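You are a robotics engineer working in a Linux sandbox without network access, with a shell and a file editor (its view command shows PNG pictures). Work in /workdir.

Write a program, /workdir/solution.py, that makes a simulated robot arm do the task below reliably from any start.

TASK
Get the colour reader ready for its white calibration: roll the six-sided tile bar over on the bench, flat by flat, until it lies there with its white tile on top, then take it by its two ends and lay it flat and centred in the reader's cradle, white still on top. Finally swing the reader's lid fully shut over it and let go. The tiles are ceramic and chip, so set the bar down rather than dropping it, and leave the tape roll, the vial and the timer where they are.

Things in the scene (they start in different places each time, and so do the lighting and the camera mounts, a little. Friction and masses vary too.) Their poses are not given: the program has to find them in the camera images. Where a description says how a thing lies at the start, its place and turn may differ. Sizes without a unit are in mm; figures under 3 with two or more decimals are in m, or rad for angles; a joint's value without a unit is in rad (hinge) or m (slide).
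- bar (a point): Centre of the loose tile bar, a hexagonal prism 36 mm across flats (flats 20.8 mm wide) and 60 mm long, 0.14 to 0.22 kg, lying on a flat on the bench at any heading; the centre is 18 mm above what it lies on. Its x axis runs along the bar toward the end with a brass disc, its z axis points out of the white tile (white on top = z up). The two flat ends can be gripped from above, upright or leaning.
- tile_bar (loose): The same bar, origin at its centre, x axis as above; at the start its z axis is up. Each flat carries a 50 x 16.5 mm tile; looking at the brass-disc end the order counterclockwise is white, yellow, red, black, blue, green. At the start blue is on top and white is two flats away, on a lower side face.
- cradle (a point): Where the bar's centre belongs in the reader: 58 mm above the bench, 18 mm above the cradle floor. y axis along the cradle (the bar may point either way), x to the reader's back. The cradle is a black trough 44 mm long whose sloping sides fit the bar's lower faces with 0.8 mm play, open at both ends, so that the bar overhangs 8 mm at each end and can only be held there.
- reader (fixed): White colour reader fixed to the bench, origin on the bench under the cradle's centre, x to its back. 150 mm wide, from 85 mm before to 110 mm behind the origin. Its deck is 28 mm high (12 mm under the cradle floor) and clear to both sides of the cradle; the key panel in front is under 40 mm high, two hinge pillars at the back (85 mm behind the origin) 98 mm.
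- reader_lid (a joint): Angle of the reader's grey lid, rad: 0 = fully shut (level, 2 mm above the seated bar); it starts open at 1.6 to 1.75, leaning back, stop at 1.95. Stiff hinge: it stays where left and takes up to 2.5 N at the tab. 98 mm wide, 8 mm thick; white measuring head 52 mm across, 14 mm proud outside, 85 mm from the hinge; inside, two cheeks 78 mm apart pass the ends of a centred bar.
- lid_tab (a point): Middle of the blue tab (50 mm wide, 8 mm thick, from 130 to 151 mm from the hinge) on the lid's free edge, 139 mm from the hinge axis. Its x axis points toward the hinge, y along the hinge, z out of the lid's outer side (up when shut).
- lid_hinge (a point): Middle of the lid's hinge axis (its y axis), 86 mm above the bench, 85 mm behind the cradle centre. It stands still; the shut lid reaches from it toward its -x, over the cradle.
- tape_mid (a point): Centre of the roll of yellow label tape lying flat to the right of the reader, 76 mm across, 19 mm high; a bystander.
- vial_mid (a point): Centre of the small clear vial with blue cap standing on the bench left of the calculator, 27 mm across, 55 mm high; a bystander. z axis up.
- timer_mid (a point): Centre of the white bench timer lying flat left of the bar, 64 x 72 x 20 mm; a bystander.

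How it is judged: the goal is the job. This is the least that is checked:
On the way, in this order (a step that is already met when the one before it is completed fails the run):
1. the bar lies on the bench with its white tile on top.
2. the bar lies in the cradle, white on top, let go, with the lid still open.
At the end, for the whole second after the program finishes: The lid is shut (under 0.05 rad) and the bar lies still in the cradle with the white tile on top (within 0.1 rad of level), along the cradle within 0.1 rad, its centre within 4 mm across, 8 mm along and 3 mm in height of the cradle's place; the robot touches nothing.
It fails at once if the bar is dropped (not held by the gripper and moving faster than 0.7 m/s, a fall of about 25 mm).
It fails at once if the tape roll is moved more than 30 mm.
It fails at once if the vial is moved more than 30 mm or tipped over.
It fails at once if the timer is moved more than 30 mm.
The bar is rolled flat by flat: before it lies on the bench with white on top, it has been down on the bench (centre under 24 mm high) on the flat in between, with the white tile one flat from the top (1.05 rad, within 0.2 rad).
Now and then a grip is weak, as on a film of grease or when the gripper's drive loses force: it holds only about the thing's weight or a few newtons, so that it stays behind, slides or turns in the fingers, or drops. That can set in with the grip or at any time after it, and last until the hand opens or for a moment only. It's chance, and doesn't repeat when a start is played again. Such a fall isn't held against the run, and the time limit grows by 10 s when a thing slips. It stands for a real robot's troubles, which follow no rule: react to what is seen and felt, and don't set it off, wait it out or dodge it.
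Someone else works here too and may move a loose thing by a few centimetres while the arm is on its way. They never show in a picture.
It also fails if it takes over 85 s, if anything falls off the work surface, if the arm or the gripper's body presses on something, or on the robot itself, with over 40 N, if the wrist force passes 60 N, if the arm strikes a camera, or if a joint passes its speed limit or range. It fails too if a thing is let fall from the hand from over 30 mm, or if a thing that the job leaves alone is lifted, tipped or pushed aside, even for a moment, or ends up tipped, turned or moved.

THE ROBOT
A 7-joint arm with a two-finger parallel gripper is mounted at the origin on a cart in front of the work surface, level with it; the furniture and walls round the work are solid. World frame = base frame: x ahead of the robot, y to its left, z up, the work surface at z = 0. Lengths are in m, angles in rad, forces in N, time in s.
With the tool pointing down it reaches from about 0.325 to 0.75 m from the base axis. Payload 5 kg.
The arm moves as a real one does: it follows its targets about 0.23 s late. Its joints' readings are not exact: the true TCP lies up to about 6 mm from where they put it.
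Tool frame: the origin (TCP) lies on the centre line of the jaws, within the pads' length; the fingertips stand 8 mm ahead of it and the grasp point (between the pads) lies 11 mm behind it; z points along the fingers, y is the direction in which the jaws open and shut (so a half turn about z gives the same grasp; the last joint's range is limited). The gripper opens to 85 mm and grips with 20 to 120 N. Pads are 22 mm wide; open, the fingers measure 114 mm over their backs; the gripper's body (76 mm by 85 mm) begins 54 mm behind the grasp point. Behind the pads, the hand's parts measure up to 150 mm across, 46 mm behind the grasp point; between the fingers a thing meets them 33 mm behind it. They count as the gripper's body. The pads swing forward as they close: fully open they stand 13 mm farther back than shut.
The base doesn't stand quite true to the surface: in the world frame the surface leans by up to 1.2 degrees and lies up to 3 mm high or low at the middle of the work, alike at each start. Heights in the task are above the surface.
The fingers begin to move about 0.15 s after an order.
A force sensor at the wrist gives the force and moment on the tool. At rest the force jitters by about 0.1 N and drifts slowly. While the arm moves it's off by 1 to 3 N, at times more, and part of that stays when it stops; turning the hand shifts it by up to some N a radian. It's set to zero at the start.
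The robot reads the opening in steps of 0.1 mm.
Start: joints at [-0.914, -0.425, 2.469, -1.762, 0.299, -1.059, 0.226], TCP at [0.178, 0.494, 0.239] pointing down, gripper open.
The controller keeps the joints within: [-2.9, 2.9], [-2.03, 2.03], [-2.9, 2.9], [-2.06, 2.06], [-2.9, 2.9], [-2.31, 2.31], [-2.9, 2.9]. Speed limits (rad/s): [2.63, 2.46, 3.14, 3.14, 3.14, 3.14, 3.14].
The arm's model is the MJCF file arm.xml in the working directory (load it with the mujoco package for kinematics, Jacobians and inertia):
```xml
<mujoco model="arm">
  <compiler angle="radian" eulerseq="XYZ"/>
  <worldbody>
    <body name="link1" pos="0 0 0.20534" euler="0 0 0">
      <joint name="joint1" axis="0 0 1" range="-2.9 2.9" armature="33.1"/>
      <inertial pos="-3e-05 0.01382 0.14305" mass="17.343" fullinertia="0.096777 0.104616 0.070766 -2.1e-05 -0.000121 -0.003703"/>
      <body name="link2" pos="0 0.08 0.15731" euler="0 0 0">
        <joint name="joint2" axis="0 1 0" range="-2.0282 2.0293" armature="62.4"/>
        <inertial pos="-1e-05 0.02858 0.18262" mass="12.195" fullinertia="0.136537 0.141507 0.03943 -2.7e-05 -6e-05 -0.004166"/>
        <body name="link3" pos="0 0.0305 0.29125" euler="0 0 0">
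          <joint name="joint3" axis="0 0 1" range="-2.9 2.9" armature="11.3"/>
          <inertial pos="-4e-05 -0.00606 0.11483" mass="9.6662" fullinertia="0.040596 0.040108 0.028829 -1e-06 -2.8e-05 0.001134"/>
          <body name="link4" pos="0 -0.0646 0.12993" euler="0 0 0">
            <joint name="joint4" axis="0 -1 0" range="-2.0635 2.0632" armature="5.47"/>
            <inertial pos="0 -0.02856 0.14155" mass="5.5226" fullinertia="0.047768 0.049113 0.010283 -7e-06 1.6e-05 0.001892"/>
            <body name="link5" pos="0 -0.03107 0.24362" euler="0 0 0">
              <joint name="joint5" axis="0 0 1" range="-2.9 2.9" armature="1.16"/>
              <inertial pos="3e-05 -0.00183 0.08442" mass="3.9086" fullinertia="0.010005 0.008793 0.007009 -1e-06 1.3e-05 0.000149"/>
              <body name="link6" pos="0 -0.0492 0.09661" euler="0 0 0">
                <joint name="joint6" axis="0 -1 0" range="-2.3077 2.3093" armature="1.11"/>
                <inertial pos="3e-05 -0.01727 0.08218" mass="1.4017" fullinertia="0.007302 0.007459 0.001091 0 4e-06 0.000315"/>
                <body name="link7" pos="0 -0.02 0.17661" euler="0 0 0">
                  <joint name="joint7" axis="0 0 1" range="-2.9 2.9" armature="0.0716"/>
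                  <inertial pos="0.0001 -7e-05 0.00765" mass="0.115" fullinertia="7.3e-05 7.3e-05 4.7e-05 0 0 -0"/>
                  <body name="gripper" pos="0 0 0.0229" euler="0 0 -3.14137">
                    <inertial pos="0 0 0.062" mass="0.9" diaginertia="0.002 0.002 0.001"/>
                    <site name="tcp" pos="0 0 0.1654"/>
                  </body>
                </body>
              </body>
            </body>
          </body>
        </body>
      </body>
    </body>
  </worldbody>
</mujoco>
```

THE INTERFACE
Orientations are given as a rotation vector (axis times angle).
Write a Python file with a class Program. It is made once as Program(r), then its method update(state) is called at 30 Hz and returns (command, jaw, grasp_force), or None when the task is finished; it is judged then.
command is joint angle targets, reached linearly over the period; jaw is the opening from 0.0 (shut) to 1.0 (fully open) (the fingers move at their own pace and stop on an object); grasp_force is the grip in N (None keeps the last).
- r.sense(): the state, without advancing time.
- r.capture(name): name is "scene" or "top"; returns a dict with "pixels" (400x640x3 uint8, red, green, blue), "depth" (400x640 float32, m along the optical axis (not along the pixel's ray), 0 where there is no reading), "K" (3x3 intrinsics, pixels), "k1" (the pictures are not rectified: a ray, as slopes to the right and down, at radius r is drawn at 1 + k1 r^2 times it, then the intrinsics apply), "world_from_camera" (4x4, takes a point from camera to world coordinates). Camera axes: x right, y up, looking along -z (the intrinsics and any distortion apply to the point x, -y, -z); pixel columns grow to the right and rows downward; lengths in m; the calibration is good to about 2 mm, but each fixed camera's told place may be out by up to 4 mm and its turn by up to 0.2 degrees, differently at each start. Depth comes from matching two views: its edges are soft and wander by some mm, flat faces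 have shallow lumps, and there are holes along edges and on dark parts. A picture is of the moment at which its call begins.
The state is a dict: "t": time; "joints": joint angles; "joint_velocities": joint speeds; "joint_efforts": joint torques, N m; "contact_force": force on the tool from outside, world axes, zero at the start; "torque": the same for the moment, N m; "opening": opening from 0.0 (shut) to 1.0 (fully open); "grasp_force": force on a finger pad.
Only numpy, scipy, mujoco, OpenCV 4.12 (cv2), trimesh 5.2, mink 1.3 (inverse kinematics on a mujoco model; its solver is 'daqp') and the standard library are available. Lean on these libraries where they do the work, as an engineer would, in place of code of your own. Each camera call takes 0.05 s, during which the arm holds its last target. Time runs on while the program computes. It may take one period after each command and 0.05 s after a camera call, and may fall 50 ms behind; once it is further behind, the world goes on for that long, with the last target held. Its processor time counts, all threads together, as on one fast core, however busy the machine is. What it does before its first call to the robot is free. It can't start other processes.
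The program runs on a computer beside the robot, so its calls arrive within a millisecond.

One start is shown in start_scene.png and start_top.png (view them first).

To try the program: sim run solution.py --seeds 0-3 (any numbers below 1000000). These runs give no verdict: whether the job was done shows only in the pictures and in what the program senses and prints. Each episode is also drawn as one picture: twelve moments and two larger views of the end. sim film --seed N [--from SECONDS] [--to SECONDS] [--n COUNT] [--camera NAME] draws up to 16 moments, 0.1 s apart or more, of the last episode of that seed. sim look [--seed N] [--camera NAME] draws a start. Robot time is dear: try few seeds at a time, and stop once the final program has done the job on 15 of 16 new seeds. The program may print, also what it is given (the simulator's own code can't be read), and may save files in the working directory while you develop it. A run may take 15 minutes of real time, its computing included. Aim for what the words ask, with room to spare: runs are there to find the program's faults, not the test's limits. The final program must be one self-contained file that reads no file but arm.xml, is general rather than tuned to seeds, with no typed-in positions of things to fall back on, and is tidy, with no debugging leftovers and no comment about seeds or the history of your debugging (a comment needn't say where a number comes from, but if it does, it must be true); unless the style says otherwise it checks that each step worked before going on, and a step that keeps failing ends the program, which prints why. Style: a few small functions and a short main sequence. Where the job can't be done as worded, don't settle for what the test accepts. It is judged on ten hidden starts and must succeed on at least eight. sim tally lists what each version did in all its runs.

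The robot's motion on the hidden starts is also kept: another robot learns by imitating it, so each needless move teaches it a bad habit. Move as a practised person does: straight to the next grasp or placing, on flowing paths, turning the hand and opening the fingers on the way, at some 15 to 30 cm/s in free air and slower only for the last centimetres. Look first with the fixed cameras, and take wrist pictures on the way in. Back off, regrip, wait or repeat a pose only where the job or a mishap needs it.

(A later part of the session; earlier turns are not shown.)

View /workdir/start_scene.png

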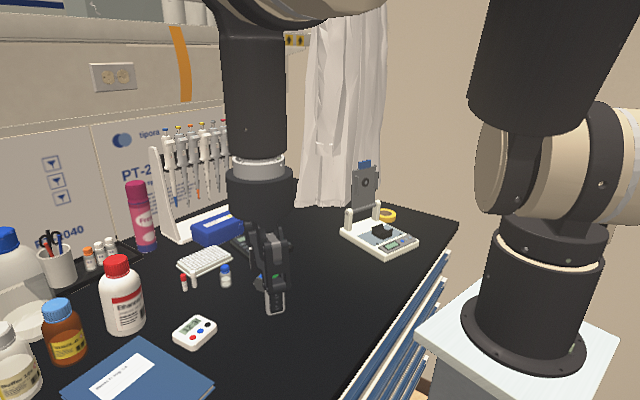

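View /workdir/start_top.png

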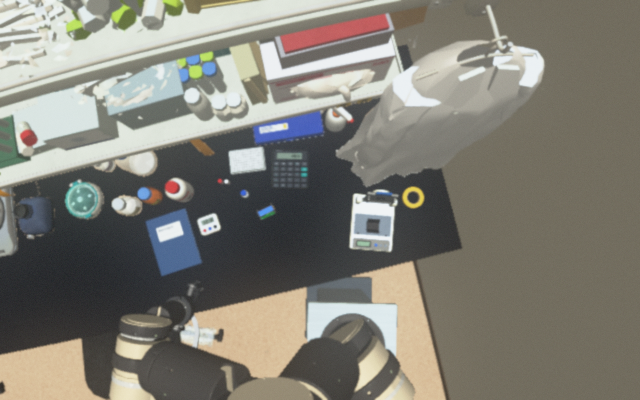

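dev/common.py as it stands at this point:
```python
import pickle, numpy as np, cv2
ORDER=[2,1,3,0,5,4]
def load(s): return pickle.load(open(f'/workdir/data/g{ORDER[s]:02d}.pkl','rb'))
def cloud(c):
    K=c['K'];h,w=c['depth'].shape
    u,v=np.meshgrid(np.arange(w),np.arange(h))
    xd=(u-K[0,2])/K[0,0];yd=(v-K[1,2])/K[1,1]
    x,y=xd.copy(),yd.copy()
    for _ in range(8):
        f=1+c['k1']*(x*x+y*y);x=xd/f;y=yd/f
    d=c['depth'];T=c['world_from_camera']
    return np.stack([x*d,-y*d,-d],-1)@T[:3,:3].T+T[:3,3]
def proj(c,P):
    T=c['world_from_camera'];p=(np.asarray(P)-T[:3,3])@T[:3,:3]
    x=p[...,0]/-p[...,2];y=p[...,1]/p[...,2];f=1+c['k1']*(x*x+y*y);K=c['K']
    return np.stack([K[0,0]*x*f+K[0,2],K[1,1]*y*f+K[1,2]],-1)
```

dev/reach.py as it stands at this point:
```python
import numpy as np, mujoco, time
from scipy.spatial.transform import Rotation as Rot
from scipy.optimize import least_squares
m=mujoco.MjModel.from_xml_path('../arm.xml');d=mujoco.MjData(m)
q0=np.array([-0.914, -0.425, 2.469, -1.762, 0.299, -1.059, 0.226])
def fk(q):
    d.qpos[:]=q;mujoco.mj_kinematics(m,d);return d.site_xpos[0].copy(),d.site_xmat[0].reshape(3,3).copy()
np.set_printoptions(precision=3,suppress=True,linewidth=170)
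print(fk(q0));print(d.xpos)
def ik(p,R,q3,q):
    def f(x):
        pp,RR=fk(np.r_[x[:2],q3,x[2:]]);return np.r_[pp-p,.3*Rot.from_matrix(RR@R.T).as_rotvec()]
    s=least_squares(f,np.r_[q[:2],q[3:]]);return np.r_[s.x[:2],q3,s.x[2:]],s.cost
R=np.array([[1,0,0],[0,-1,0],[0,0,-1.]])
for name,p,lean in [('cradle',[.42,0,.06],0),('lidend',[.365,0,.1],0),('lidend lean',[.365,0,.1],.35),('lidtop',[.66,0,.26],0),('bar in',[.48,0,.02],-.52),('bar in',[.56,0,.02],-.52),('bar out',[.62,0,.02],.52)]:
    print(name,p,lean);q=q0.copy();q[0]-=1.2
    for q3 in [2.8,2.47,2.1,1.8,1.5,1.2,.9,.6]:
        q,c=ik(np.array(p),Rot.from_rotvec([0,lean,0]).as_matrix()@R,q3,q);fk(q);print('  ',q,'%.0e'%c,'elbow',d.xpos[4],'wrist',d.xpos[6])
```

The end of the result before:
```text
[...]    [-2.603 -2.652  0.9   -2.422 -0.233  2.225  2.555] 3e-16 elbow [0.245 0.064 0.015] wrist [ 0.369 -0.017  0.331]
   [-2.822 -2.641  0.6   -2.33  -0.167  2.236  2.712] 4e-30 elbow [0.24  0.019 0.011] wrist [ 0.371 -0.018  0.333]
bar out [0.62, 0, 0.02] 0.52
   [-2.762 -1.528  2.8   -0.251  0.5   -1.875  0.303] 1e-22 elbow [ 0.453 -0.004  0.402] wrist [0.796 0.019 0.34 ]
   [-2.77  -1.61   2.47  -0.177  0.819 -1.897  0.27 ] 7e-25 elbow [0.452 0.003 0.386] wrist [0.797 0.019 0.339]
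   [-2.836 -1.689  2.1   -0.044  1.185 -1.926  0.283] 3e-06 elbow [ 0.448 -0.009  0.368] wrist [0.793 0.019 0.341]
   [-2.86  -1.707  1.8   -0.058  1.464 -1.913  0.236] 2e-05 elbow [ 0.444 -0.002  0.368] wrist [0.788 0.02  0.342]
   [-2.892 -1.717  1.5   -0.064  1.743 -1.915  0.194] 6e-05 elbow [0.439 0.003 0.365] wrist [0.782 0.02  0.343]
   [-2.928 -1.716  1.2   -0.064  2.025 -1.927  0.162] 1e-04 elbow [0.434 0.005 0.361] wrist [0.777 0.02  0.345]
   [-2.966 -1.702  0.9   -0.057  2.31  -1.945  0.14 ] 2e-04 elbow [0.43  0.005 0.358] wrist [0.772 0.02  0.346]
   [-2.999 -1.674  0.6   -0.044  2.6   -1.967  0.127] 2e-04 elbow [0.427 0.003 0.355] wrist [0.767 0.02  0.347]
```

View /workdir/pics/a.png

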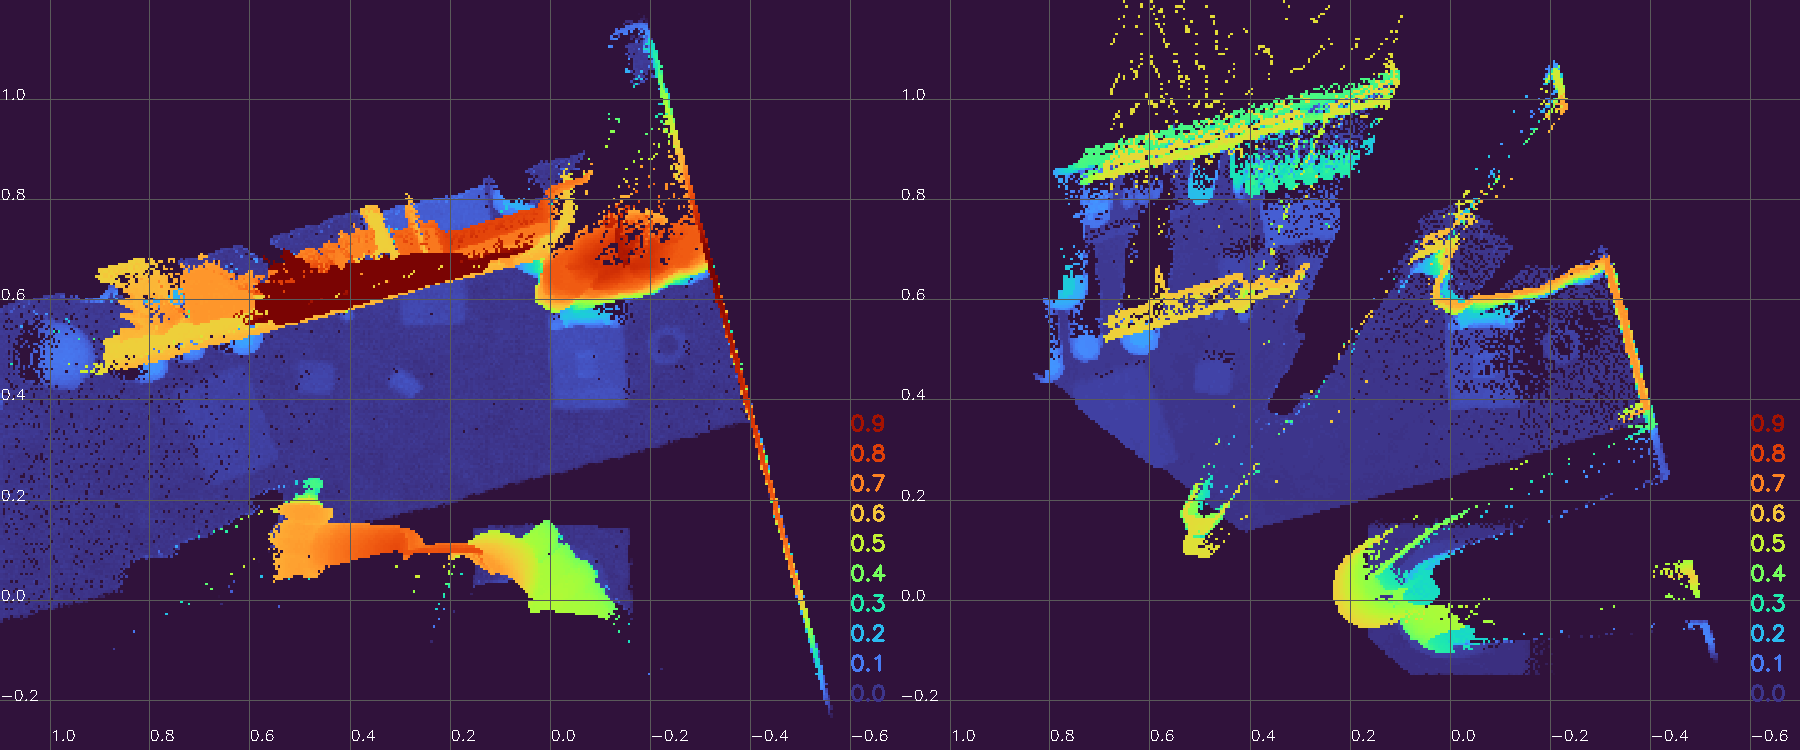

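```bash
cd /workdir/dev; cat > reach2.py <<'E'
exec(open('reach.py').read().split("R=np.array")[0])
R=np.array([[1,0,0],[0,-1,0],[0,0,-1.]])
for name,p,lean in [('cradle',[.42,0,.06],0),('lidend',[.365,0,.1],0),('lidtop',[.66,0,.26],0),('bar in',[.5,0,.02],-.3),('bar in',[.58,0,.02],-.52),('bar out',[.58,0,.02],.52)]:
  print(name,p,lean)
  for sg in (1,-1):
    q=np.array([0,.5,0,-1.9,0,-.6,0])
    for q3 in sg*np.array([0,.3,.6,.9,1.2]):
        q,c=ik(np.array(p),Rot.from_rotvec([0,lean,0]).as_matrix()@R,q3,q);fk(q);print('  ',q,'%.0e'%c,'elbow',d.xpos[4],'wrist',d.xpos[6])
E
python reach2.py
```

```text
(array([0.178, 0.494, 0.239]), array([[ 0.34,  0.94,  0.  ],
       [ 0.94, -0.34, -0.  ],
       [-0.  ,  0.  , -1.  ]]))
[[0.    0.    0.   ]
 [0.    0.    0.205]
 [0.063 0.049 0.363]
 [0.014 0.163 0.628]
 [0.044 0.207 0.763]
 [0.099 0.419 0.652]
 [0.158 0.496 0.604]
 [0.178 0.494 0.428]
 [0.178 0.494 0.405]]
cradle [0.42, 0, 0.06] 0
   [ 0.13   0.591  0.    -1.987  0.    -0.564  0.13 ] 3e-16 elbow [0.227 0.076 0.712] wrist [0.417 0.02  0.425]
   [-0.105  0.511  0.3   -2.125 -0.284 -0.543  0.403] 3e-25 elbow [0.226 0.025 0.721] wrist [0.412 0.018 0.425]
   [-0.348  0.468  0.6   -2.249 -0.505 -0.555  0.64 ] 2e-24 elbow [ 0.229 -0.022  0.722] wrist [0.408 0.016 0.425]
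   [-0.581  0.462  0.9   -2.351 -0.67  -0.598  0.844] 7e-24 elbow [ 0.234 -0.069  0.717] wrist [0.405 0.013 0.425]
   [-0.795  0.499  1.2   -2.431 -0.791 -0.678  1.025] 1e-23 elbow [ 0.24  -0.121  0.704] wrist [0.403 0.01  0.425]
   [ 0.13   0.591 -0.    -1.987  0.    -0.564  0.13 ] 3e-16 elbow [0.227 0.076 0.712] wrist [0.417 0.02  0.425]
   [ 0.335  0.713 -0.3   -1.847  0.334 -0.631 -0.168] 2e-25 elbow [0.231 0.132 0.694] wrist [0.423 0.02  0.425]
   [ 0.492  0.881 -0.6   -1.726  0.688 -0.756 -0.457] 8e-27 elbow [0.239 0.193 0.659] wrist [0.429 0.018 0.425]
   [ 0.591  1.092 -0.9   -1.641  1.027 -0.949 -0.702] 8e-28 elbow [0.252 0.254 0.602] wrist [0.433 0.015 0.425]
   [ 0.625  1.338 -1.2   -1.595  1.33  -1.205 -0.882] 4e-27 elbow [0.27  0.302 0.519] wrist [0.435 0.013 0.425]
lidend [0.365, 0, 0.1] 0
   [ 0.15   0.419  0.    -2.132  0.    -0.591  0.149] 4e-28 elbow [0.163 0.071 0.747] wrist [0.362 0.02  0.465]
   [-0.095  0.339  0.3   -2.25  -0.182 -0.574  0.342] 2e-25 elbow [0.162 0.034 0.754] wrist [0.358 0.019 0.465]
   [-0.338  0.285  0.6   -2.357 -0.299 -0.568  0.498] 5e-26 elbow [0.164 0.003 0.757] wrist [0.355 0.018 0.465]
   [-0.568  0.251  0.9   -2.448 -0.371 -0.567  0.633] 3e-25 elbow [ 0.167 -0.023  0.758] wrist [0.353 0.016 0.465]
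   [-0.783  0.235  1.2   -2.525 -0.415 -0.569  0.762] 8e-24 elbow [ 0.173 -0.049  0.758] wrist [0.351 0.014 0.465]
   [ 0.15   0.419 -0.    -2.132  0.    -0.591  0.149] 4e-28 elbow [0.163 0.071 0.747] wrist [0.362 0.02  0.465]
   [ 0.375  0.537 -0.3   -2.006  0.258 -0.634 -0.094] 2e-25 elbow [0.167 0.118 0.734] wrist [0.367 0.02  0.465]
   [ 0.554  0.704 -0.6   -1.888  0.581 -0.729 -0.382] 6e-26 elbow [0.178 0.177 0.707] wrist [0.372 0.019 0.465]
   [ 0.664  0.927 -0.9   -1.797  0.923 -0.903 -0.669] 6e-27 elbow [0.198 0.244 0.656] wrist [0.377 0.016 0.465]
   [ 0.697  1.197 -1.2   -1.745  1.237 -1.164 -0.908] 2e-24 elbow [0.228 0.304 0.572] wrist [0.381 0.012 0.465]
lidtop [0.66, 0, 0.26] 0
   [ 0.082  0.855  0.    -0.757 -0.    -1.529  0.082] 3e-24 elbow [0.313 0.072 0.639] wrist [0.658 0.02  0.625]
   [-0.045  0.768  0.3   -0.889 -0.207 -1.509  0.187] 1e-22 elbow [0.308 0.035 0.652] wrist [0.656 0.02  0.625]
   [-0.206  0.71   0.6   -1.024 -0.378 -1.506  0.298] 3e-22 elbow [ 0.307 -0.006  0.658] wrist [0.654 0.019 0.625]
   [-0.382  0.689  0.9   -1.15  -0.522 -1.526  0.415] 3e-22 elbow [ 0.311 -0.049  0.656] wrist [0.652 0.018 0.625]
   [-0.55   0.715  1.2   -1.256 -0.658 -1.579  0.538] 4e-22 elbow [ 0.32  -0.094  0.641] wrist [0.65  0.017 0.625]
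   [ 0.082  0.855 -0.    -0.757 -0.    -1.529  0.082] 3e-24 elbow [0.313 0.072 0.639] wrist [0.658 0.02  0.625]
   [ 0.166  0.958 -0.3   -0.644  0.244 -1.562 -0.012] 2e-24 elbow [0.321 0.103 0.62 ] wrist [0.66  0.02  0.625]
   [ 0.208  1.064 -0.6   -0.557  0.516 -1.602 -0.096] 2e-25 elbow [0.331 0.128 0.599] wrist [0.662 0.02  0.625]
   [ 0.215  1.161 -0.9   -0.5    0.805 -1.647 -0.171] 1e-26 elbow [0.343 0.147 0.577] wrist [0.663 0.02  0.625]
   [ 0.198  1.247 -1.2   -0.469  1.1   -1.7   -0.24 ] 2e-27 elbow [0.356 0.16  0.554] wrist [0.665 0.019 0.625]
bar in [0.5, 0, 0.02] -0.3
   [ 0.109  0.69   0.    -2.128 -0.273 -0.037  0.376] 3e-05 elbow [0.262 0.075 0.687] wrist [0.39  0.01  0.369]
   [-0.382  0.653  0.3   -2.327 -2.29  -0.174  2.109] 4e-18 elbow [ 0.27  -0.056  0.686] wrist [ 0.376 -0.01   0.364]
   [-0.563  0.651  0.6   -2.424 -2.025 -0.351  1.882] 4e-23 elbow [ 0.271 -0.103  0.676] wrist [ 0.374 -0.006  0.363]
   [-0.743  0.692  0.9   -2.497 -1.877 -0.533  1.778] 8e-24 elbow [ 0.274 -0.156  0.655] wrist [ 0.373 -0.004  0.363]
   [-0.906  0.788  1.2   -2.555 -1.752 -0.744  1.706] 1e-22 elbow [ 0.279 -0.215  0.617] wrist [ 0.373 -0.003  0.363]
   [ 0.109  0.69  -0.    -2.128 -0.273 -0.037  0.376] 3e-05 elbow [0.262 0.075 0.687] wrist [0.39  0.01  0.369]
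   [ 0.281  0.798 -0.3   -2.182 -1.001  0.218  1.118] 3e-26 elbow [0.263 0.127 0.67 ] wrist [0.375 0.009 0.363]
   [ 0.454  0.964 -0.6   -2.136 -1.173  0.475  1.359] 4e-20 elbow [0.267 0.194 0.633] wrist [0.373 0.004 0.363]
   [ 0.6    1.217 -0.9   -2.096 -1.169  0.807  1.489] 3e-22 elbow [0.272 0.271 0.556] wrist [0.373 0.002 0.363]
   [ 0.661  1.555 -1.2   -2.077 -1.081  1.217  1.592] 1e-21 elbow [0.278 0.327 0.43 ] wrist [ 0.373 -0.     0.363]
bar in [0.58, 0, 0.02] -0.52
   [ 0.122  0.777  0.    -1.983  0.421  0.148 -0.311] 8e-26 elbow [0.288 0.081 0.663] wrist [0.404 0.019 0.34 ]
   [-0.432  0.765  0.3   -2.207  3.378 -0.325 -3.652] 8e-28 elbow [ 0.298 -0.084  0.653] wrist [ 0.39  -0.017  0.332]
   [-0.622  0.793  0.6   -2.339  3.736 -0.503 -4.035] 8e-21 elbow [ 0.298 -0.143  0.632] wrist [ 0.385 -0.013  0.329]
   [-0.794  0.869  0.9   -2.431  3.97  -0.701 -4.275] 3e-23 elbow [ 0.299 -0.203  0.596] wrist [ 0.383 -0.008  0.328]
   [-0.945  1.012  1.2   -2.498  4.151 -0.94  -4.469] 4e-21 elbow [ 0.298 -0.264  0.535] wrist [ 0.382 -0.005  0.327]
   [ 0.122  0.777 -0.    -1.983  0.421  0.148 -0.311] 8e-26 elbow [0.288 0.081 0.663] wrist [0.404 0.019 0.34 ]
   [ 0.344  0.913 -0.3   -2.067 -0.373  0.357  0.604] 9e-31 elbow [0.286 0.154 0.635] wrist [0.389 0.016 0.331]
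   [ 0.509  1.104 -0.6   -2.06  -0.672  0.594  1.031] 3e-19 elbow [0.286 0.225 0.585] wrist [0.384 0.01  0.328]
   [ 0.63   1.374 -0.9   -2.038 -0.77   0.903  1.325] 3e-22 elbow [0.284 0.294 0.495] wrist [0.382 0.005 0.327]
   [ 0.667  1.714 -1.2   -2.024 -0.73   1.271  1.564] 2e-21 elbow [0.28  0.332 0.362] wrist [0.381 0.    0.327]
bar out [0.58, 0, 0.02] 0.52
   [ 0.071  1.547  0.    -0.123  0.039 -1.991  0.078] 1e-21 elbow [0.417 0.076 0.373] wrist [0.76  0.02  0.337]
   [ 0.024  1.427  0.3   -0.317 -0.238 -1.928  0.124] 8e-22 elbow [0.418 0.059 0.404] wrist [0.759 0.02  0.338]
   [-0.085  1.323  0.6   -0.542 -0.481 -1.874  0.223] 2e-18 elbow [0.421 0.022 0.43 ] wrist [0.757 0.02  0.339]
   [-0.227  1.279  0.9   -0.737 -0.695 -1.874  0.348] 8e-27 elbow [ 0.423 -0.026  0.435] wrist [0.755 0.019 0.34 ]
   [-0.368  1.304  1.2   -0.886 -0.898 -1.935  0.475] 4e-18 elbow [ 0.425 -0.071  0.416] wrist [0.753 0.018 0.341]
   [ 0.071  1.547 -0.    -0.123  0.039 -1.991  0.078] 1e-21 elbow [0.417 0.076 0.373] wrist [0.76  0.02  0.337]
   [ 0.073  1.616 -0.3   -0.054  0.332 -1.993  0.062] 2e-19 elbow [0.417 0.079 0.363] wrist [0.76  0.02  0.337]
   [ 0.061  1.658 -0.6   -0.044  0.622 -1.967  0.038] 6e-23 elbow [0.419 0.083 0.362] wrist [0.761 0.02  0.337]
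   [ 0.041  1.69  -0.9   -0.048  0.906 -1.942  0.003] 2e-24 elbow [0.421 0.088 0.363] wrist [0.761 0.02  0.337]
   [ 0.015  1.714 -1.2   -0.058  1.187 -1.926 -0.042] 5e-25 elbow [0.424 0.094 0.362] wrist [0.762 0.02  0.336]
```

```bash
cd /workdir/dev; cat > path0.py <<'E'
exec(open('reach.py').read().split("R=np.array")[0])
import common
R=np.array([[1,0,0],[0,-1,0],[0,0,-1.]])
for p in ([.45,.3,.1],[.40,.23,.1],[.48,.39,.1]):
    q,c=ik(np.array(p),R,-.6,np.array([1.1,.9,-.6,-1.7,.6,-.8,0]));print(q,c)
    for s in np.linspace(0,1,11):
        pp,RR=fk(q0+(q-q0)*s);print('  ',pp,RR[:,2],d.xpos[4],d.xpos[6])
# hand shape
for s in range(3):
    D=common.load(s);p,RR=fk(D['state']['joints'])
    P=np.vstack([common.cloud(D[n])[D[n]['depth']>0] for n in ('scene',)]);L=(P-p)@RR*1000
    print('seed',s)
    for z in range(10,-330,-20):
        k=(abs(L[:,2]-z+10)<10)&(np.hypot(L[:,0],L[:,1])<110)
        if k.sum()>5: print(z,z-20,k.sum(),np.percentile(L[k,0],[1,99]),np.percentile(L[k,1],[1,99]),np.percentile(np.hypot(L[k,0],L[k,1]),[50,97]))
    k=(np.hypot(L[:,0],L[:,1])<70)&(L[:,2]<40);print('tip',np.sort(L[k,2])[-20:])
    k=(abs(P[:,1]-.45)<.1)&(P[:,0]>.5)&(P[:,0]<.66)&(P[:,2]>.3);print('shelf',np.percentile(P[k,2],[1,5,50]))
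E
python path0.py
```

```text
(array([0.178, 0.494, 0.239]), array([[ 0.34,  0.94,  0.  ],
       [ 0.94, -0.34, -0.  ],
       [-0.  ,  0.  , -1.  ]]))
[[0.    0.    0.   ]
 [0.    0.    0.205]
 [0.063 0.049 0.363]
 [0.014 0.163 0.628]
 [0.044 0.207 0.763]
 [0.099 0.419 0.652]
 [0.158 0.496 0.604]
 [0.178 0.494 0.428]
 [0.178 0.494 0.405]]
[ 0.981  0.981 -0.6   -1.31   0.582 -1.024  0.288] 2.945582948110877e-29
   [0.178 0.494 0.239] [ 0. -0. -1.] [0.044 0.207 0.763] [0.158 0.496 0.604]
   [0.195 0.537 0.328] [-0.029  0.225 -0.974] [0.047 0.154 0.782] [0.186 0.46  0.685]
   [0.22  0.557 0.399] [-0.081  0.408 -0.909] [0.066 0.11  0.788] [0.231 0.413 0.735]
   [0.257 0.559 0.436] [-0.137  0.539 -0.831] [0.096 0.081 0.784] [0.29  0.37  0.747]
   [0.3   0.552 0.433] [-0.183  0.615 -0.767] [0.131 0.07  0.771] [0.352 0.336 0.723]
   [0.341 0.538 0.39 ] [-0.212  0.639 -0.739] [0.163 0.078 0.753] [0.406 0.315 0.672]
   [0.371 0.515 0.318] [-0.226  0.613 -0.757] [0.188 0.102 0.732] [0.444 0.304 0.606]
   [0.39  0.477 0.232] [-0.223  0.534 -0.816] [0.201 0.142 0.709] [0.464 0.297 0.541]
   [0.404 0.423 0.154] [-0.196  0.397 -0.896] [0.198 0.192 0.684] [0.469 0.295 0.49 ]
   [0.421 0.358 0.105] [-0.128  0.212 -0.969] [0.177 0.249 0.657] [0.463 0.3   0.464]
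   [0.45 0.3  0.1 ] [-0.  0. -1.] [0.136 0.306 0.627] [0.444 0.319 0.465]
[ 0.989  0.854 -0.6   -1.587  0.582 -0.886  0.172] 2.2331082783134572e-17
   [0.178 0.494 0.239] [ 0. -0. -1.] [0.044 0.207 0.763] [0.158 0.496 0.604]
   [0.197 0.529 0.316] [-0.018  0.204 -0.979] [0.043 0.157 0.781] [0.184 0.459 0.675]
   [0.221 0.544 0.375] [-0.061  0.372 -0.926] [0.057 0.116 0.788] [0.224 0.414 0.716]
   [0.251 0.544 0.403] [-0.112  0.494 -0.862] [0.081 0.087 0.786] [0.275 0.371 0.724]
   [0.285 0.534 0.396] [-0.157  0.567 -0.809] [0.11  0.074 0.777] [0.327 0.336 0.701]
   [0.315 0.517 0.356] [-0.189  0.591 -0.784] [0.138 0.077 0.763] [0.372 0.312 0.653]
   [0.336 0.488 0.289] [-0.207  0.567 -0.797] [0.159 0.097 0.747] [0.402 0.294 0.592]
   [0.349 0.444 0.213] [-0.207  0.494 -0.844] [0.171 0.13  0.729] [0.417 0.279 0.531]
   [0.358 0.381 0.144] [-0.182  0.369 -0.911] [0.169 0.174 0.71 ] [0.419 0.264 0.484]
   [0.373 0.305 0.101] [-0.119  0.198 -0.973] [0.15  0.224 0.69 ] [0.412 0.252 0.461]
   [0.4  0.23 0.1 ] [ 0. -0. -1.] [0.113 0.277 0.667] [0.397 0.25  0.465]
[ 0.993  1.117 -0.6   -0.996  0.582 -1.176  0.454] 1.880047154585604e-22
   [0.178 0.494 0.239] [ 0. -0. -1.] [0.044 0.207 0.763] [0.158 0.496 0.604]
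   [0.191 0.547 0.342] [-0.041  0.248 -0.968] [0.051 0.15  0.783] [0.187 0.461 0.697]
   [0.218 0.571 0.427] [-0.104  0.448 -0.888] [0.076 0.104 0.788] [0.237 0.413 0.756]
   [0.262 0.575 0.475] [-0.165  0.587 -0.793] [0.112 0.076 0.781] [0.305 0.367 0.773]
   [0.316 0.569 0.476] [-0.209  0.665 -0.717] [0.152 0.067 0.764] [0.377 0.334 0.749]
   [0.368 0.559 0.431] [-0.233  0.689 -0.686] [0.189 0.08  0.741] [0.441 0.317 0.694]
   [0.407 0.543 0.351] [-0.242  0.66  -0.711] [0.216 0.11  0.714] [0.486 0.313 0.624]
   [0.43  0.514 0.256] [-0.237  0.574 -0.784] [0.229 0.156 0.684] [0.509 0.318 0.554]
   [0.445 0.471 0.17 ] [-0.209  0.425 -0.881] [0.224 0.213 0.653] [0.514 0.332 0.501]
   [0.46  0.424 0.114] [-0.138  0.224 -0.965] [0.198 0.275 0.619] [0.502 0.36  0.471]
   [0.48 0.39 0.1 ] [-0.  0. -1.] [0.15  0.335 0.58 ] [0.471 0.408 0.465]
seed 0
10 -10 54 [-19.96   6.39] [-56.909  75.367] [43.783 69.614]
-10 -30 326 [-16.424   7.419] [-62.495  50.981] [58.927 62.548]
-30 -50 241 [-26.052   9.162] [-71.995  84.363] [60.022 71.917]
-50 -70 521 [-14.524  12.964] [-79.948  58.352] [74.135 80.091]
-70 -90 671 [-15.793  16.19 ] [-78.084  38.136] [72.555 78.198]
-90 -110 1067 [-19.722  16.364] [-75.679  11.722] [57.689 75.67 ]
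-110 -130 718 [-33.21   33.682] [-44.008   0.225] [42.189 44.413]
-130 -150 1262 [-34.093  34.24 ] [-43.758  -6.996] [42.159 44.382]
-150 -170 1523 [-37.809  33.258] [-43.742  25.415] [40.596 44.39 ]
-170 -190 989 [-28.361  24.649] [-35.023  23.707] [31.346 35.319]
-190 -210 1213 [-27.992  27.437] [-37.928  -2.554] [36.304 38.283]
-210 -230 1341 [-31.778  27.406] [-38.059   1.476] [36.124 38.309]
-230 -250 1416 [-29.425  27.391] [-37.814   0.328] [36.06  38.249]
-250 -270 1529 [-30.742  27.964] [-38.269   3.267] [36.17  38.528]
-270 -290 1662 [-31.111  28.238] [-37.931  17.892] [36.069 38.631]
-290 -310 1312 [-32.568  26.916] [-37.656   3.41 ] [34.371 38.287]
tip [ 0.348  0.477  0.506  1.032  2.321  2.697  4.026  5.023  6.946  7.919  8.803  9.196 12.503 16.122 16.781 16.905 18.722 23.679 23.952 38.115]
shelf [0.443 0.48  0.57 ]
seed 1
10 -10 83 [-17.654   9.956] [-55.979  54.694] [42.195 55.905]
-10 -30 382 [-12.269  10.031] [-58.905  58.866] [54.82 58.99]
-30 -50 223 [-16.385  11.803] [-71.829  60.576] [55.262 71.353]
-50 -70 639 [-21.326  16.289] [-76.094  52.995] [66.117 76.11 ]
-70 -90 745 [-23.249  19.08 ] [-74.368  52.363] [68.361 74.321]
-90 -110 999 [-17.092  19.326] [-71.833  15.681] [43.943 71.8  ]
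-110 -130 811 [-41.038  36.617] [-40.55    9.641] [39.021 40.686]
-130 -150 1217 [-31.828  36.891] [-40.353  13.828] [39.157 40.57 ]
-150 -170 1389 [-33.897  35.61 ] [-40.275  12.378] [37.726 40.235]
-170 -190 953 [-26.768  28.601] [-33.91   18.905] [29.865 34.322]
-190 -210 1235 [-26.181  31.278] [-35.113  39.828] [33.523 35.358]
-210 -230 1287 [-25.894  30.79 ] [-35.046  -0.718] [33.463 35.11 ]
-230 -250 1373 [-25.38   30.881] [-35.314   2.135] [33.312 35.117]
-250 -270 1482 [-29.908  30.279] [-34.86    7.177] [33.48  35.093]
-270 -290 1591 [-28.705  30.447] [-35.282   5.798] [33.526 35.277]
-290 -310 1432 [-31.453  30.677] [-71.256  15.8  ] [31.435 55.026]
-310 -330 6 [-44.33   27.944] [-0.173 49.789] [44.732 54.261]
tip [ 5.346  5.413  5.736  5.83   8.442  9.235 10.644 11.179 11.651 11.873 12.852 13.956 14.148 15.704 16.02  16.025 19.912 21.671 27.591 27.787]
shelf [0.441 0.472 0.567]
seed 2
10 -10 98 [-36.935  11.116] [-61.357  76.359] [50.225 70.221]
-10 -30 308 [-13.14   12.421] [-63.306  65.246] [61.011 63.369]
-30 -50 171 [-20.59   15.494] [-78.315  56.205] [61.345 78.243]
-50 -70 561 [-13.245  18.322] [-80.873  36.959] [73.262 80.916]
-70 -90 673 [-19.366  21.161] [-78.317  25.51 ] [74.253 78.346]
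-90 -110 957 [-17.455  21.049] [-76.369   8.544] [49.495 76.062]
-110 -130 839 [-29.703  37.663] [-45.077  -4.207] [43.191 45.063]
-130 -150 1213 [-31.65   38.023] [-44.991   0.841] [43.287 45.043]
-150 -170 1432 [-30.641  37.786] [-44.67   10.814] [40.4   44.744]
-170 -190 953 [-24.061  29.682] [-38.353  21.918] [33.512 38.521]
-190 -210 1213 [-26.251  31.869] [-39.049   0.725] [37.365 39.15 ]
-210 -230 1306 [-28.244  31.507] [-39.268  15.277] [37.485 39.368]
-230 -250 1373 [-25.819  31.797] [-39.239  -8.299] [37.274 39.285]
-250 -270 1504 [-26.628  32.039] [-39.481  26.965] [37.374 39.625]
-270 -290 1625 [-28.354  32.046] [-39.66    1.539] [37.593 39.646]
-290 -310 1925 [-35.271  31.616] [-89.135  14.007] [35.858 89.606]
-310 -330 60 [-18.706  31.964] [-29.912  87.52 ] [31.857 74.465]
tip [ 4.362  4.97   6.338  6.822  7.363  7.514  7.69   8.062  8.272  8.439  9.513  9.679  9.814  9.866 11.388 15.602 17.365 20.981 23.148 24.189]
shelf [0.441 0.473 0.567]
```

```bash
cd /workdir/dev; cat > path1.py <<'E'
exec(open('reach.py').read().split("R=np.array")[0])
import mink
from scipy.interpolate import BPoly
R=np.array([[1,0,0],[0,-1,0],[0,0,-1.]])
cfg=mink.Configuration(m)
ft=mink.FrameTask('tcp','site',position_cost=1.,orientation_cost=.3,lm_damping=0)
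def run(p,rise,w,pull,verbose=False):
    qe,c=ik(np.array(p),R,-.6,np.array([1.1,.9,-.6,-1.7,.6,-.8,0]))
    pt=mink.PostureTask(m,cost=np.array(w))
    lim=[mink.ConfigurationLimit(m,min_distance_from_limits=.03),mink.VelocityLimit(m,{f'joint{i+1}':2.6 for i in range(7)})]
    cfg.update(q0);p0,R0=fk(q0);p=np.array(p)
    B=BPoly(np.array([p0,p0+[pull,-pull*1.5,rise],p+[0,0,.08],p])[:,None],[0,1])
    N=100;qs=[q0];err=[];t0=time.time();P=[]
    for i in range(1,N+1):
        u=i/N;s=u*u*(3-2*u)
        Rt=Rot.from_rotvec(s*Rot.from_matrix(R@R0.T).as_rotvec()).as_matrix()@R0
        ft.set_target(mink.SE3.from_rotation_and_translation(mink.SO3.from_matrix(Rt),B(s)))
        pt.set_target(q0+(qe-q0)*s)
        v=mink.solve_ik(cfg,[ft,pt],1/30,'daqp',damping=1e-5,limits=lim);cfg.integrate_inplace(v,1/30)
        qs.append(cfg.q.copy());pp=fk(cfg.q)[0];P.append(pp);err.append(np.linalg.norm(pp-B(s)))
        if verbose and i%5==0: print(cfg.q,pp,'%.4f'%err[-1])
    print(p,rise,pull,'err %.3f'%max(err),'v',np.abs(np.diff(qs,axis=0)).max(0)*30,'a',np.abs(np.diff(qs,2,axis=0)).max()*900,'end',np.abs(qs[-1]-qe).max().round(2),'vt',(np.linalg.norm(np.diff(P,axis=0),axis=1).max()*30).round(2),'ms',round((time.time()-t0)*10,2))
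for rise in (.05,.15,.25):
  for pull in (0,.05):
    for w in ([.02,.02,.02,0,0,0,0],[.05,.05,.05,0,0,0,0],[0,0,.05,0,0,0,0]):
      run([.45,.3,.1],rise,w,pull)
run([.45,.3,.1],.25,[.02,.02,.02,0,0,0,0],.05,True)
E
python path1.py
```

```text
(array([0.178, 0.494, 0.239]), array([[ 0.34,  0.94,  0.  ],
       [ 0.94, -0.34, -0.  ],
       [-0.  ,  0.  , -1.  ]]))
[[0.    0.    0.   ]
 [0.    0.    0.205]
 [0.063 0.049 0.363]
 [0.014 0.163 0.628]
 [0.044 0.207 0.763]
 [0.099 0.419 0.652]
 [0.158 0.496 0.604]
 [0.178 0.494 0.428]
 [0.178 0.494 0.405]]
[0.45 0.3  0.1 ] 0.05 0 err 0.004 v [0.583 0.53  0.47  0.117 0.558 0.169 0.321] a 1.3403714885487084 end 2.51 vt 0.24 ms 0.77
[0.45 0.3  0.1 ] 0.05 0 err 0.040 v [1.9   2.532 2.6   0.915 2.6   2.566 2.6  ] a 156.0 end 2.45 vt 0.3 ms 0.78
[0.45 0.3  0.1 ] 0.05 0 err 0.012 v [1.28  1.392 1.381 0.17  1.336 1.467 0.956] a 29.555507291742288 end 2.98 vt 0.24 ms 0.76
[0.45 0.3  0.1 ] 0.05 0.05 err 0.004 v [0.595 0.586 0.515 0.156 0.613 0.184 0.337] a 1.4250243834358134 end 2.51 vt 0.21 ms 0.75
[0.45 0.3  0.1 ] 0.05 0.05 err 0.039 v [2.6   2.6   2.6   0.932 2.6   0.955 2.6  ] a 121.67329773785491 end 0.0 vt 0.53 ms 0.72
[0.45 0.3  0.1 ] 0.05 0.05 err 0.012 v [1.27  1.519 1.381 0.246 1.414 1.555 1.174] a 24.5627278873899 end 2.98 vt 0.21 ms 0.7
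[0.45 0.3  0.1 ] 0.15 0 err 0.004 v [0.654 0.654 0.532 0.162 0.707 0.225 0.442] a 1.4015282697127596 end 2.51 vt 0.25 ms 0.7
[0.45 0.3  0.1 ] 0.15 0 err 0.021 v [2.6   2.6   2.6   1.172 2.6   1.442 2.402] a 36.89853509198347 end 0.0 vt 0.31 ms 0.7
[0.45 0.3  0.1 ] 0.15 0 err 0.012 v [1.305 1.379 1.381 0.238 1.388 1.409 0.963] a 28.80830241138571 end 2.98 vt 0.26 ms 0.7
[0.45 0.3  0.1 ] 0.15 0.05 err 0.004 v [0.707 0.736 0.587 0.135 0.789 0.189 0.496] a 1.8951402064310396 end 2.51 vt 0.23 ms 0.66
[0.45 0.3  0.1 ] 0.15 0.05 err 0.013 v [2.6   2.6   2.6   0.85  2.6   1.172 2.331] a 47.47865459684667 end 0.0 vt 0.24 ms 0.66
[0.45 0.3  0.1 ] 0.15 0.05 err 0.012 v [1.314 1.531 1.381 0.254 1.465 1.499 1.212] a 25.187677392403007 end 2.98 vt 0.23 ms 0.67
[0.45 0.3  0.1 ] 0.25 0 err 0.004 v [0.741 0.781 0.587 0.247 0.852 0.364 0.57 ] a 1.9587014173452932 end 2.51 vt 0.28 ms 0.66
[0.45 0.3  0.1 ] 0.25 0 err 0.014 v [2.6   2.6   2.6   0.88  2.566 1.095 2.297] a 41.98375925788348 end 0.0 vt 0.28 ms 0.67
[0.45 0.3  0.1 ] 0.25 0 err 0.012 v [1.324 1.354 1.381 0.322 1.466 1.324 0.966] a 25.719272314914242 end 2.98 vt 0.28 ms 0.68
[0.45 0.3  0.1 ] 0.25 0.05 err 0.007 v [2.6   2.6   2.6   0.993 2.54  1.091 2.312] a 61.74090005943201 end 0.0 vt 0.28 ms 0.7
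[0.45 0.3  0.1 ] 0.25 0.05 err 0.008 v [2.6   2.275 2.432 0.523 2.204 0.8   1.835] a 27.385736755603748 end 0.0 vt 0.26 ms 0.69
[0.45 0.3  0.1 ] 0.25 0.05 err 0.012 v [1.352 1.536 1.381 0.336 1.533 1.413 1.25 ] a 23.2946493039928 end 2.98 vt 0.26 ms 0.68
[-0.901 -0.418  2.448 -1.759  0.3   -1.072  0.228] [0.179 0.492 0.245] 0.0000
[-0.867 -0.402  2.388 -1.752  0.304 -1.108  0.233] [0.183 0.487 0.259] 0.0001
[-0.817 -0.383  2.296 -1.74   0.31  -1.159  0.239] [0.189 0.48  0.279] 0.0001
[-0.767 -0.367  2.189 -1.725  0.317 -1.214  0.244] [0.199 0.469 0.3  ] 0.0003
[-0.73  -0.353  2.089 -1.713  0.32  -1.261  0.254] [0.213 0.456 0.319] 0.0007
[-0.712 -0.329  2.019 -1.714  0.306 -1.289  0.283] [0.23  0.44  0.331] 0.0013
[-0.707 -0.285  1.983 -1.735  0.268 -1.291  0.338] [0.251 0.422 0.336] 0.0024
[-0.701 -0.204  1.978 -1.785  0.189 -1.263  0.437] [0.275 0.402 0.331] 0.0045
[-0.395  0.149  1.804 -1.868 -0.154 -1.303  0.748] [0.304 0.384 0.313] 0.0038
[-0.11   0.199  1.371 -1.832 -0.204 -1.278  0.705] [0.333 0.369 0.293] 0.0002
[ 0.173  0.265  0.938 -1.775 -0.229 -1.217  0.653] [0.36  0.352 0.266] 0.0005
[ 0.425  0.359  0.549 -1.69  -0.203 -1.15   0.598] [0.385 0.337 0.235] 0.0003
[ 0.555  0.451  0.32  -1.632 -0.156 -1.084  0.573] [0.406 0.325 0.205] 0.0003
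[ 0.675  0.552  0.103 -1.562 -0.064 -1.03   0.531] [0.423 0.315 0.176] 0.0004
[ 0.778  0.659 -0.096 -1.49   0.07  -0.996  0.472] [0.436 0.308 0.151] 0.0003
[ 0.858  0.763 -0.269 -1.424  0.222 -0.985  0.409] [0.443 0.304 0.132] 0.0003
[ 0.915  0.853 -0.41  -1.372  0.367 -0.991  0.355] [0.448 0.301 0.117] 0.0002
[ 0.953  0.923 -0.513 -1.337  0.482 -1.006  0.317] [0.45  0.3   0.107] 0.0001
[ 0.974  0.966 -0.577 -1.317  0.556 -1.019  0.296] [0.45  0.3   0.102] 0.0000
[ 0.981  0.981 -0.6   -1.31   0.582 -1.024  0.289] [0.45 0.3  0.1 ] 0.0000
[0.45 0.3  0.1 ] 0.25 0.05 err 0.007 v [2.6   2.6   2.6   0.993 2.54  1.091 2.312] a 61.74090005943201 end 0.0 vt 0.28 ms 0.76
```

```bash
cd /workdir/dev; cat > bulge.py <<'E'
exec(open('reach.py').read().split("R=np.array")[0])
R=np.array([[1,0,0],[0,-1,0],[0,0,-1.]])
p0,R0=fk(q0)
ends=[]
for p in ([.45,.3,.09],[.40,.25,.09],[.48,.38,.09]):
    q,c=ik(np.array(p),R,-.7,np.array([1.1,.9,-.6,-1.7,.6,-.8,0]));ends.append(q)
S=np.linspace(0,1,21)
def path(x,q,s): return q0+(q-q0)*s+3*s*(1-s)**2*x[:7]+3*s*s*(1-s)*x[7:]
def f(x):
    r=[]
    for q in ends:
        pe,Re=fk(q);Q=np.array([path(x,q,s) for s in S]);F=[fk(k) for k in Q];P=np.array([k[0] for k in F])
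        r+=[np.diff(P,axis=0).ravel()*4,np.diff(P,2,axis=0).ravel()*25,np.array([k[1][:2,2] for k in F]).ravel()*1.,np.maximum(-1.98-Q[:,3],0)*20,np.diff(Q,axis=0).ravel()*.3]
        r+=[np.array([Rot.from_matrix(k[1]@R0.T).as_rotvec()[2]-s*Rot.from_matrix(Re@R0.T).as_rotvec()[2] for k,s in zip(F,S)])*.3, (P[-1]-P[-2])[:2]*40]
    return np.concatenate(r)
x=least_squares(f,np.zeros(14)).x.round(2);print(x[:7].tolist(),x[7:].tolist())
for s in S:
    q=path(x,ends[0],s);p,RR=fk(q);print(q,p,RR[:,2],d.xpos[6])
E
python bulge.py | tail -22
```

```text
[0.47, -0.0, -0.27, -0.71, -0.43, -0.26, 0.34] [0.56, -0.21, -0.3, 0.14, -1.2, -0.11, 0.41]
[-0.914 -0.425  2.469 -1.762  0.299 -1.059  0.226] [0.178 0.494 0.239] [ 0. -0. -1.] [0.158 0.496 0.604]
[-0.75  -0.353  2.272 -1.833  0.252 -1.095  0.274] [0.193 0.465 0.266] [ 0.043 -0.007 -0.999] [0.158 0.47  0.629]
[-0.592 -0.283  2.078 -1.883  0.202 -1.124  0.319] [0.205 0.442 0.286] [ 0.064 -0.002 -0.998] [0.162 0.446 0.649]
[-0.44  -0.215  1.889 -1.913  0.151 -1.148  0.359] [0.215 0.425 0.301] [ 0.068  0.008 -0.998] [0.171 0.426 0.664]
[-0.295 -0.149  1.703 -1.926  0.099 -1.167  0.394] [0.225 0.412 0.31 ] [ 0.061  0.021 -0.998] [0.183 0.409 0.673]
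[-0.156 -0.085  1.521 -1.922  0.05  -1.182  0.425] [0.235 0.403 0.313] [ 0.046  0.033 -0.998] [0.198 0.395 0.677]
[-0.024 -0.021  1.343 -1.905  0.004 -1.192  0.451] [0.246 0.397 0.312] [ 0.029  0.044 -0.999] [0.216 0.386 0.676]
[ 0.102  0.042  1.168 -1.876 -0.037 -1.197  0.471] [0.26  0.392 0.307] [ 0.011  0.051 -0.999] [0.237 0.379 0.672]
[ 0.22   0.106  0.998 -1.837 -0.071 -1.199  0.487] [0.276 0.387 0.299] [-0.005  0.053 -0.999] [0.258 0.374 0.664]
[ 0.331  0.17   0.832 -1.79  -0.096 -1.198  0.498] [0.293 0.382 0.288] [-0.017  0.051 -0.999] [0.281 0.371 0.653]
[ 0.434  0.236  0.671 -1.737 -0.111 -1.193  0.503] [0.312 0.376 0.275] [-0.025  0.044 -0.999] [0.303 0.368 0.64 ]
[ 0.53   0.303  0.513 -1.679 -0.113 -1.186  0.502] [0.332 0.368 0.26 ] [-0.029  0.033 -0.999] [0.326 0.366 0.626]
[ 0.618  0.372  0.36  -1.619 -0.101 -1.176  0.495] [0.353 0.359 0.245] [-0.029  0.019 -0.999] [0.347 0.363 0.61 ]
[ 0.697  0.443  0.212 -1.559 -0.074 -1.164  0.483] [0.373 0.349 0.229] [-0.026  0.003 -1.   ] [0.366 0.36  0.594]
[ 0.769  0.518  0.067 -1.5   -0.029 -1.15   0.464] [0.391 0.338 0.214] [-0.022 -0.014 -1.   ] [0.384 0.356 0.579]
[ 0.831  0.596 -0.072 -1.444  0.035 -1.135  0.44 ] [0.408 0.327 0.198] [-0.016 -0.029 -0.999] [0.4   0.352 0.562]
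[ 0.885  0.678 -0.207 -1.394  0.119 -1.119  0.409] [0.422 0.317 0.181] [-0.012 -0.04  -0.999] [0.414 0.348 0.545]
[ 0.93   0.764 -0.338 -1.351  0.227 -1.102  0.371] [0.433 0.31  0.163] [-0.008 -0.044 -0.999] [0.425 0.343 0.527]
[ 0.966  0.855 -0.463 -1.317  0.359 -1.084  0.326] [0.44  0.304 0.143] [-0.007 -0.041 -0.999] [0.434 0.337 0.507]
[ 0.993  0.952 -0.584 -1.294  0.516 -1.067  0.275] [0.446 0.301 0.119] [-0.005 -0.026 -1.   ] [0.441 0.33  0.483]
[ 1.01   1.054 -0.7   -1.284  0.702 -1.049  0.217] [0.45 0.3  0.09] [ 0. -0. -1.] [0.446 0.32  0.455]
```

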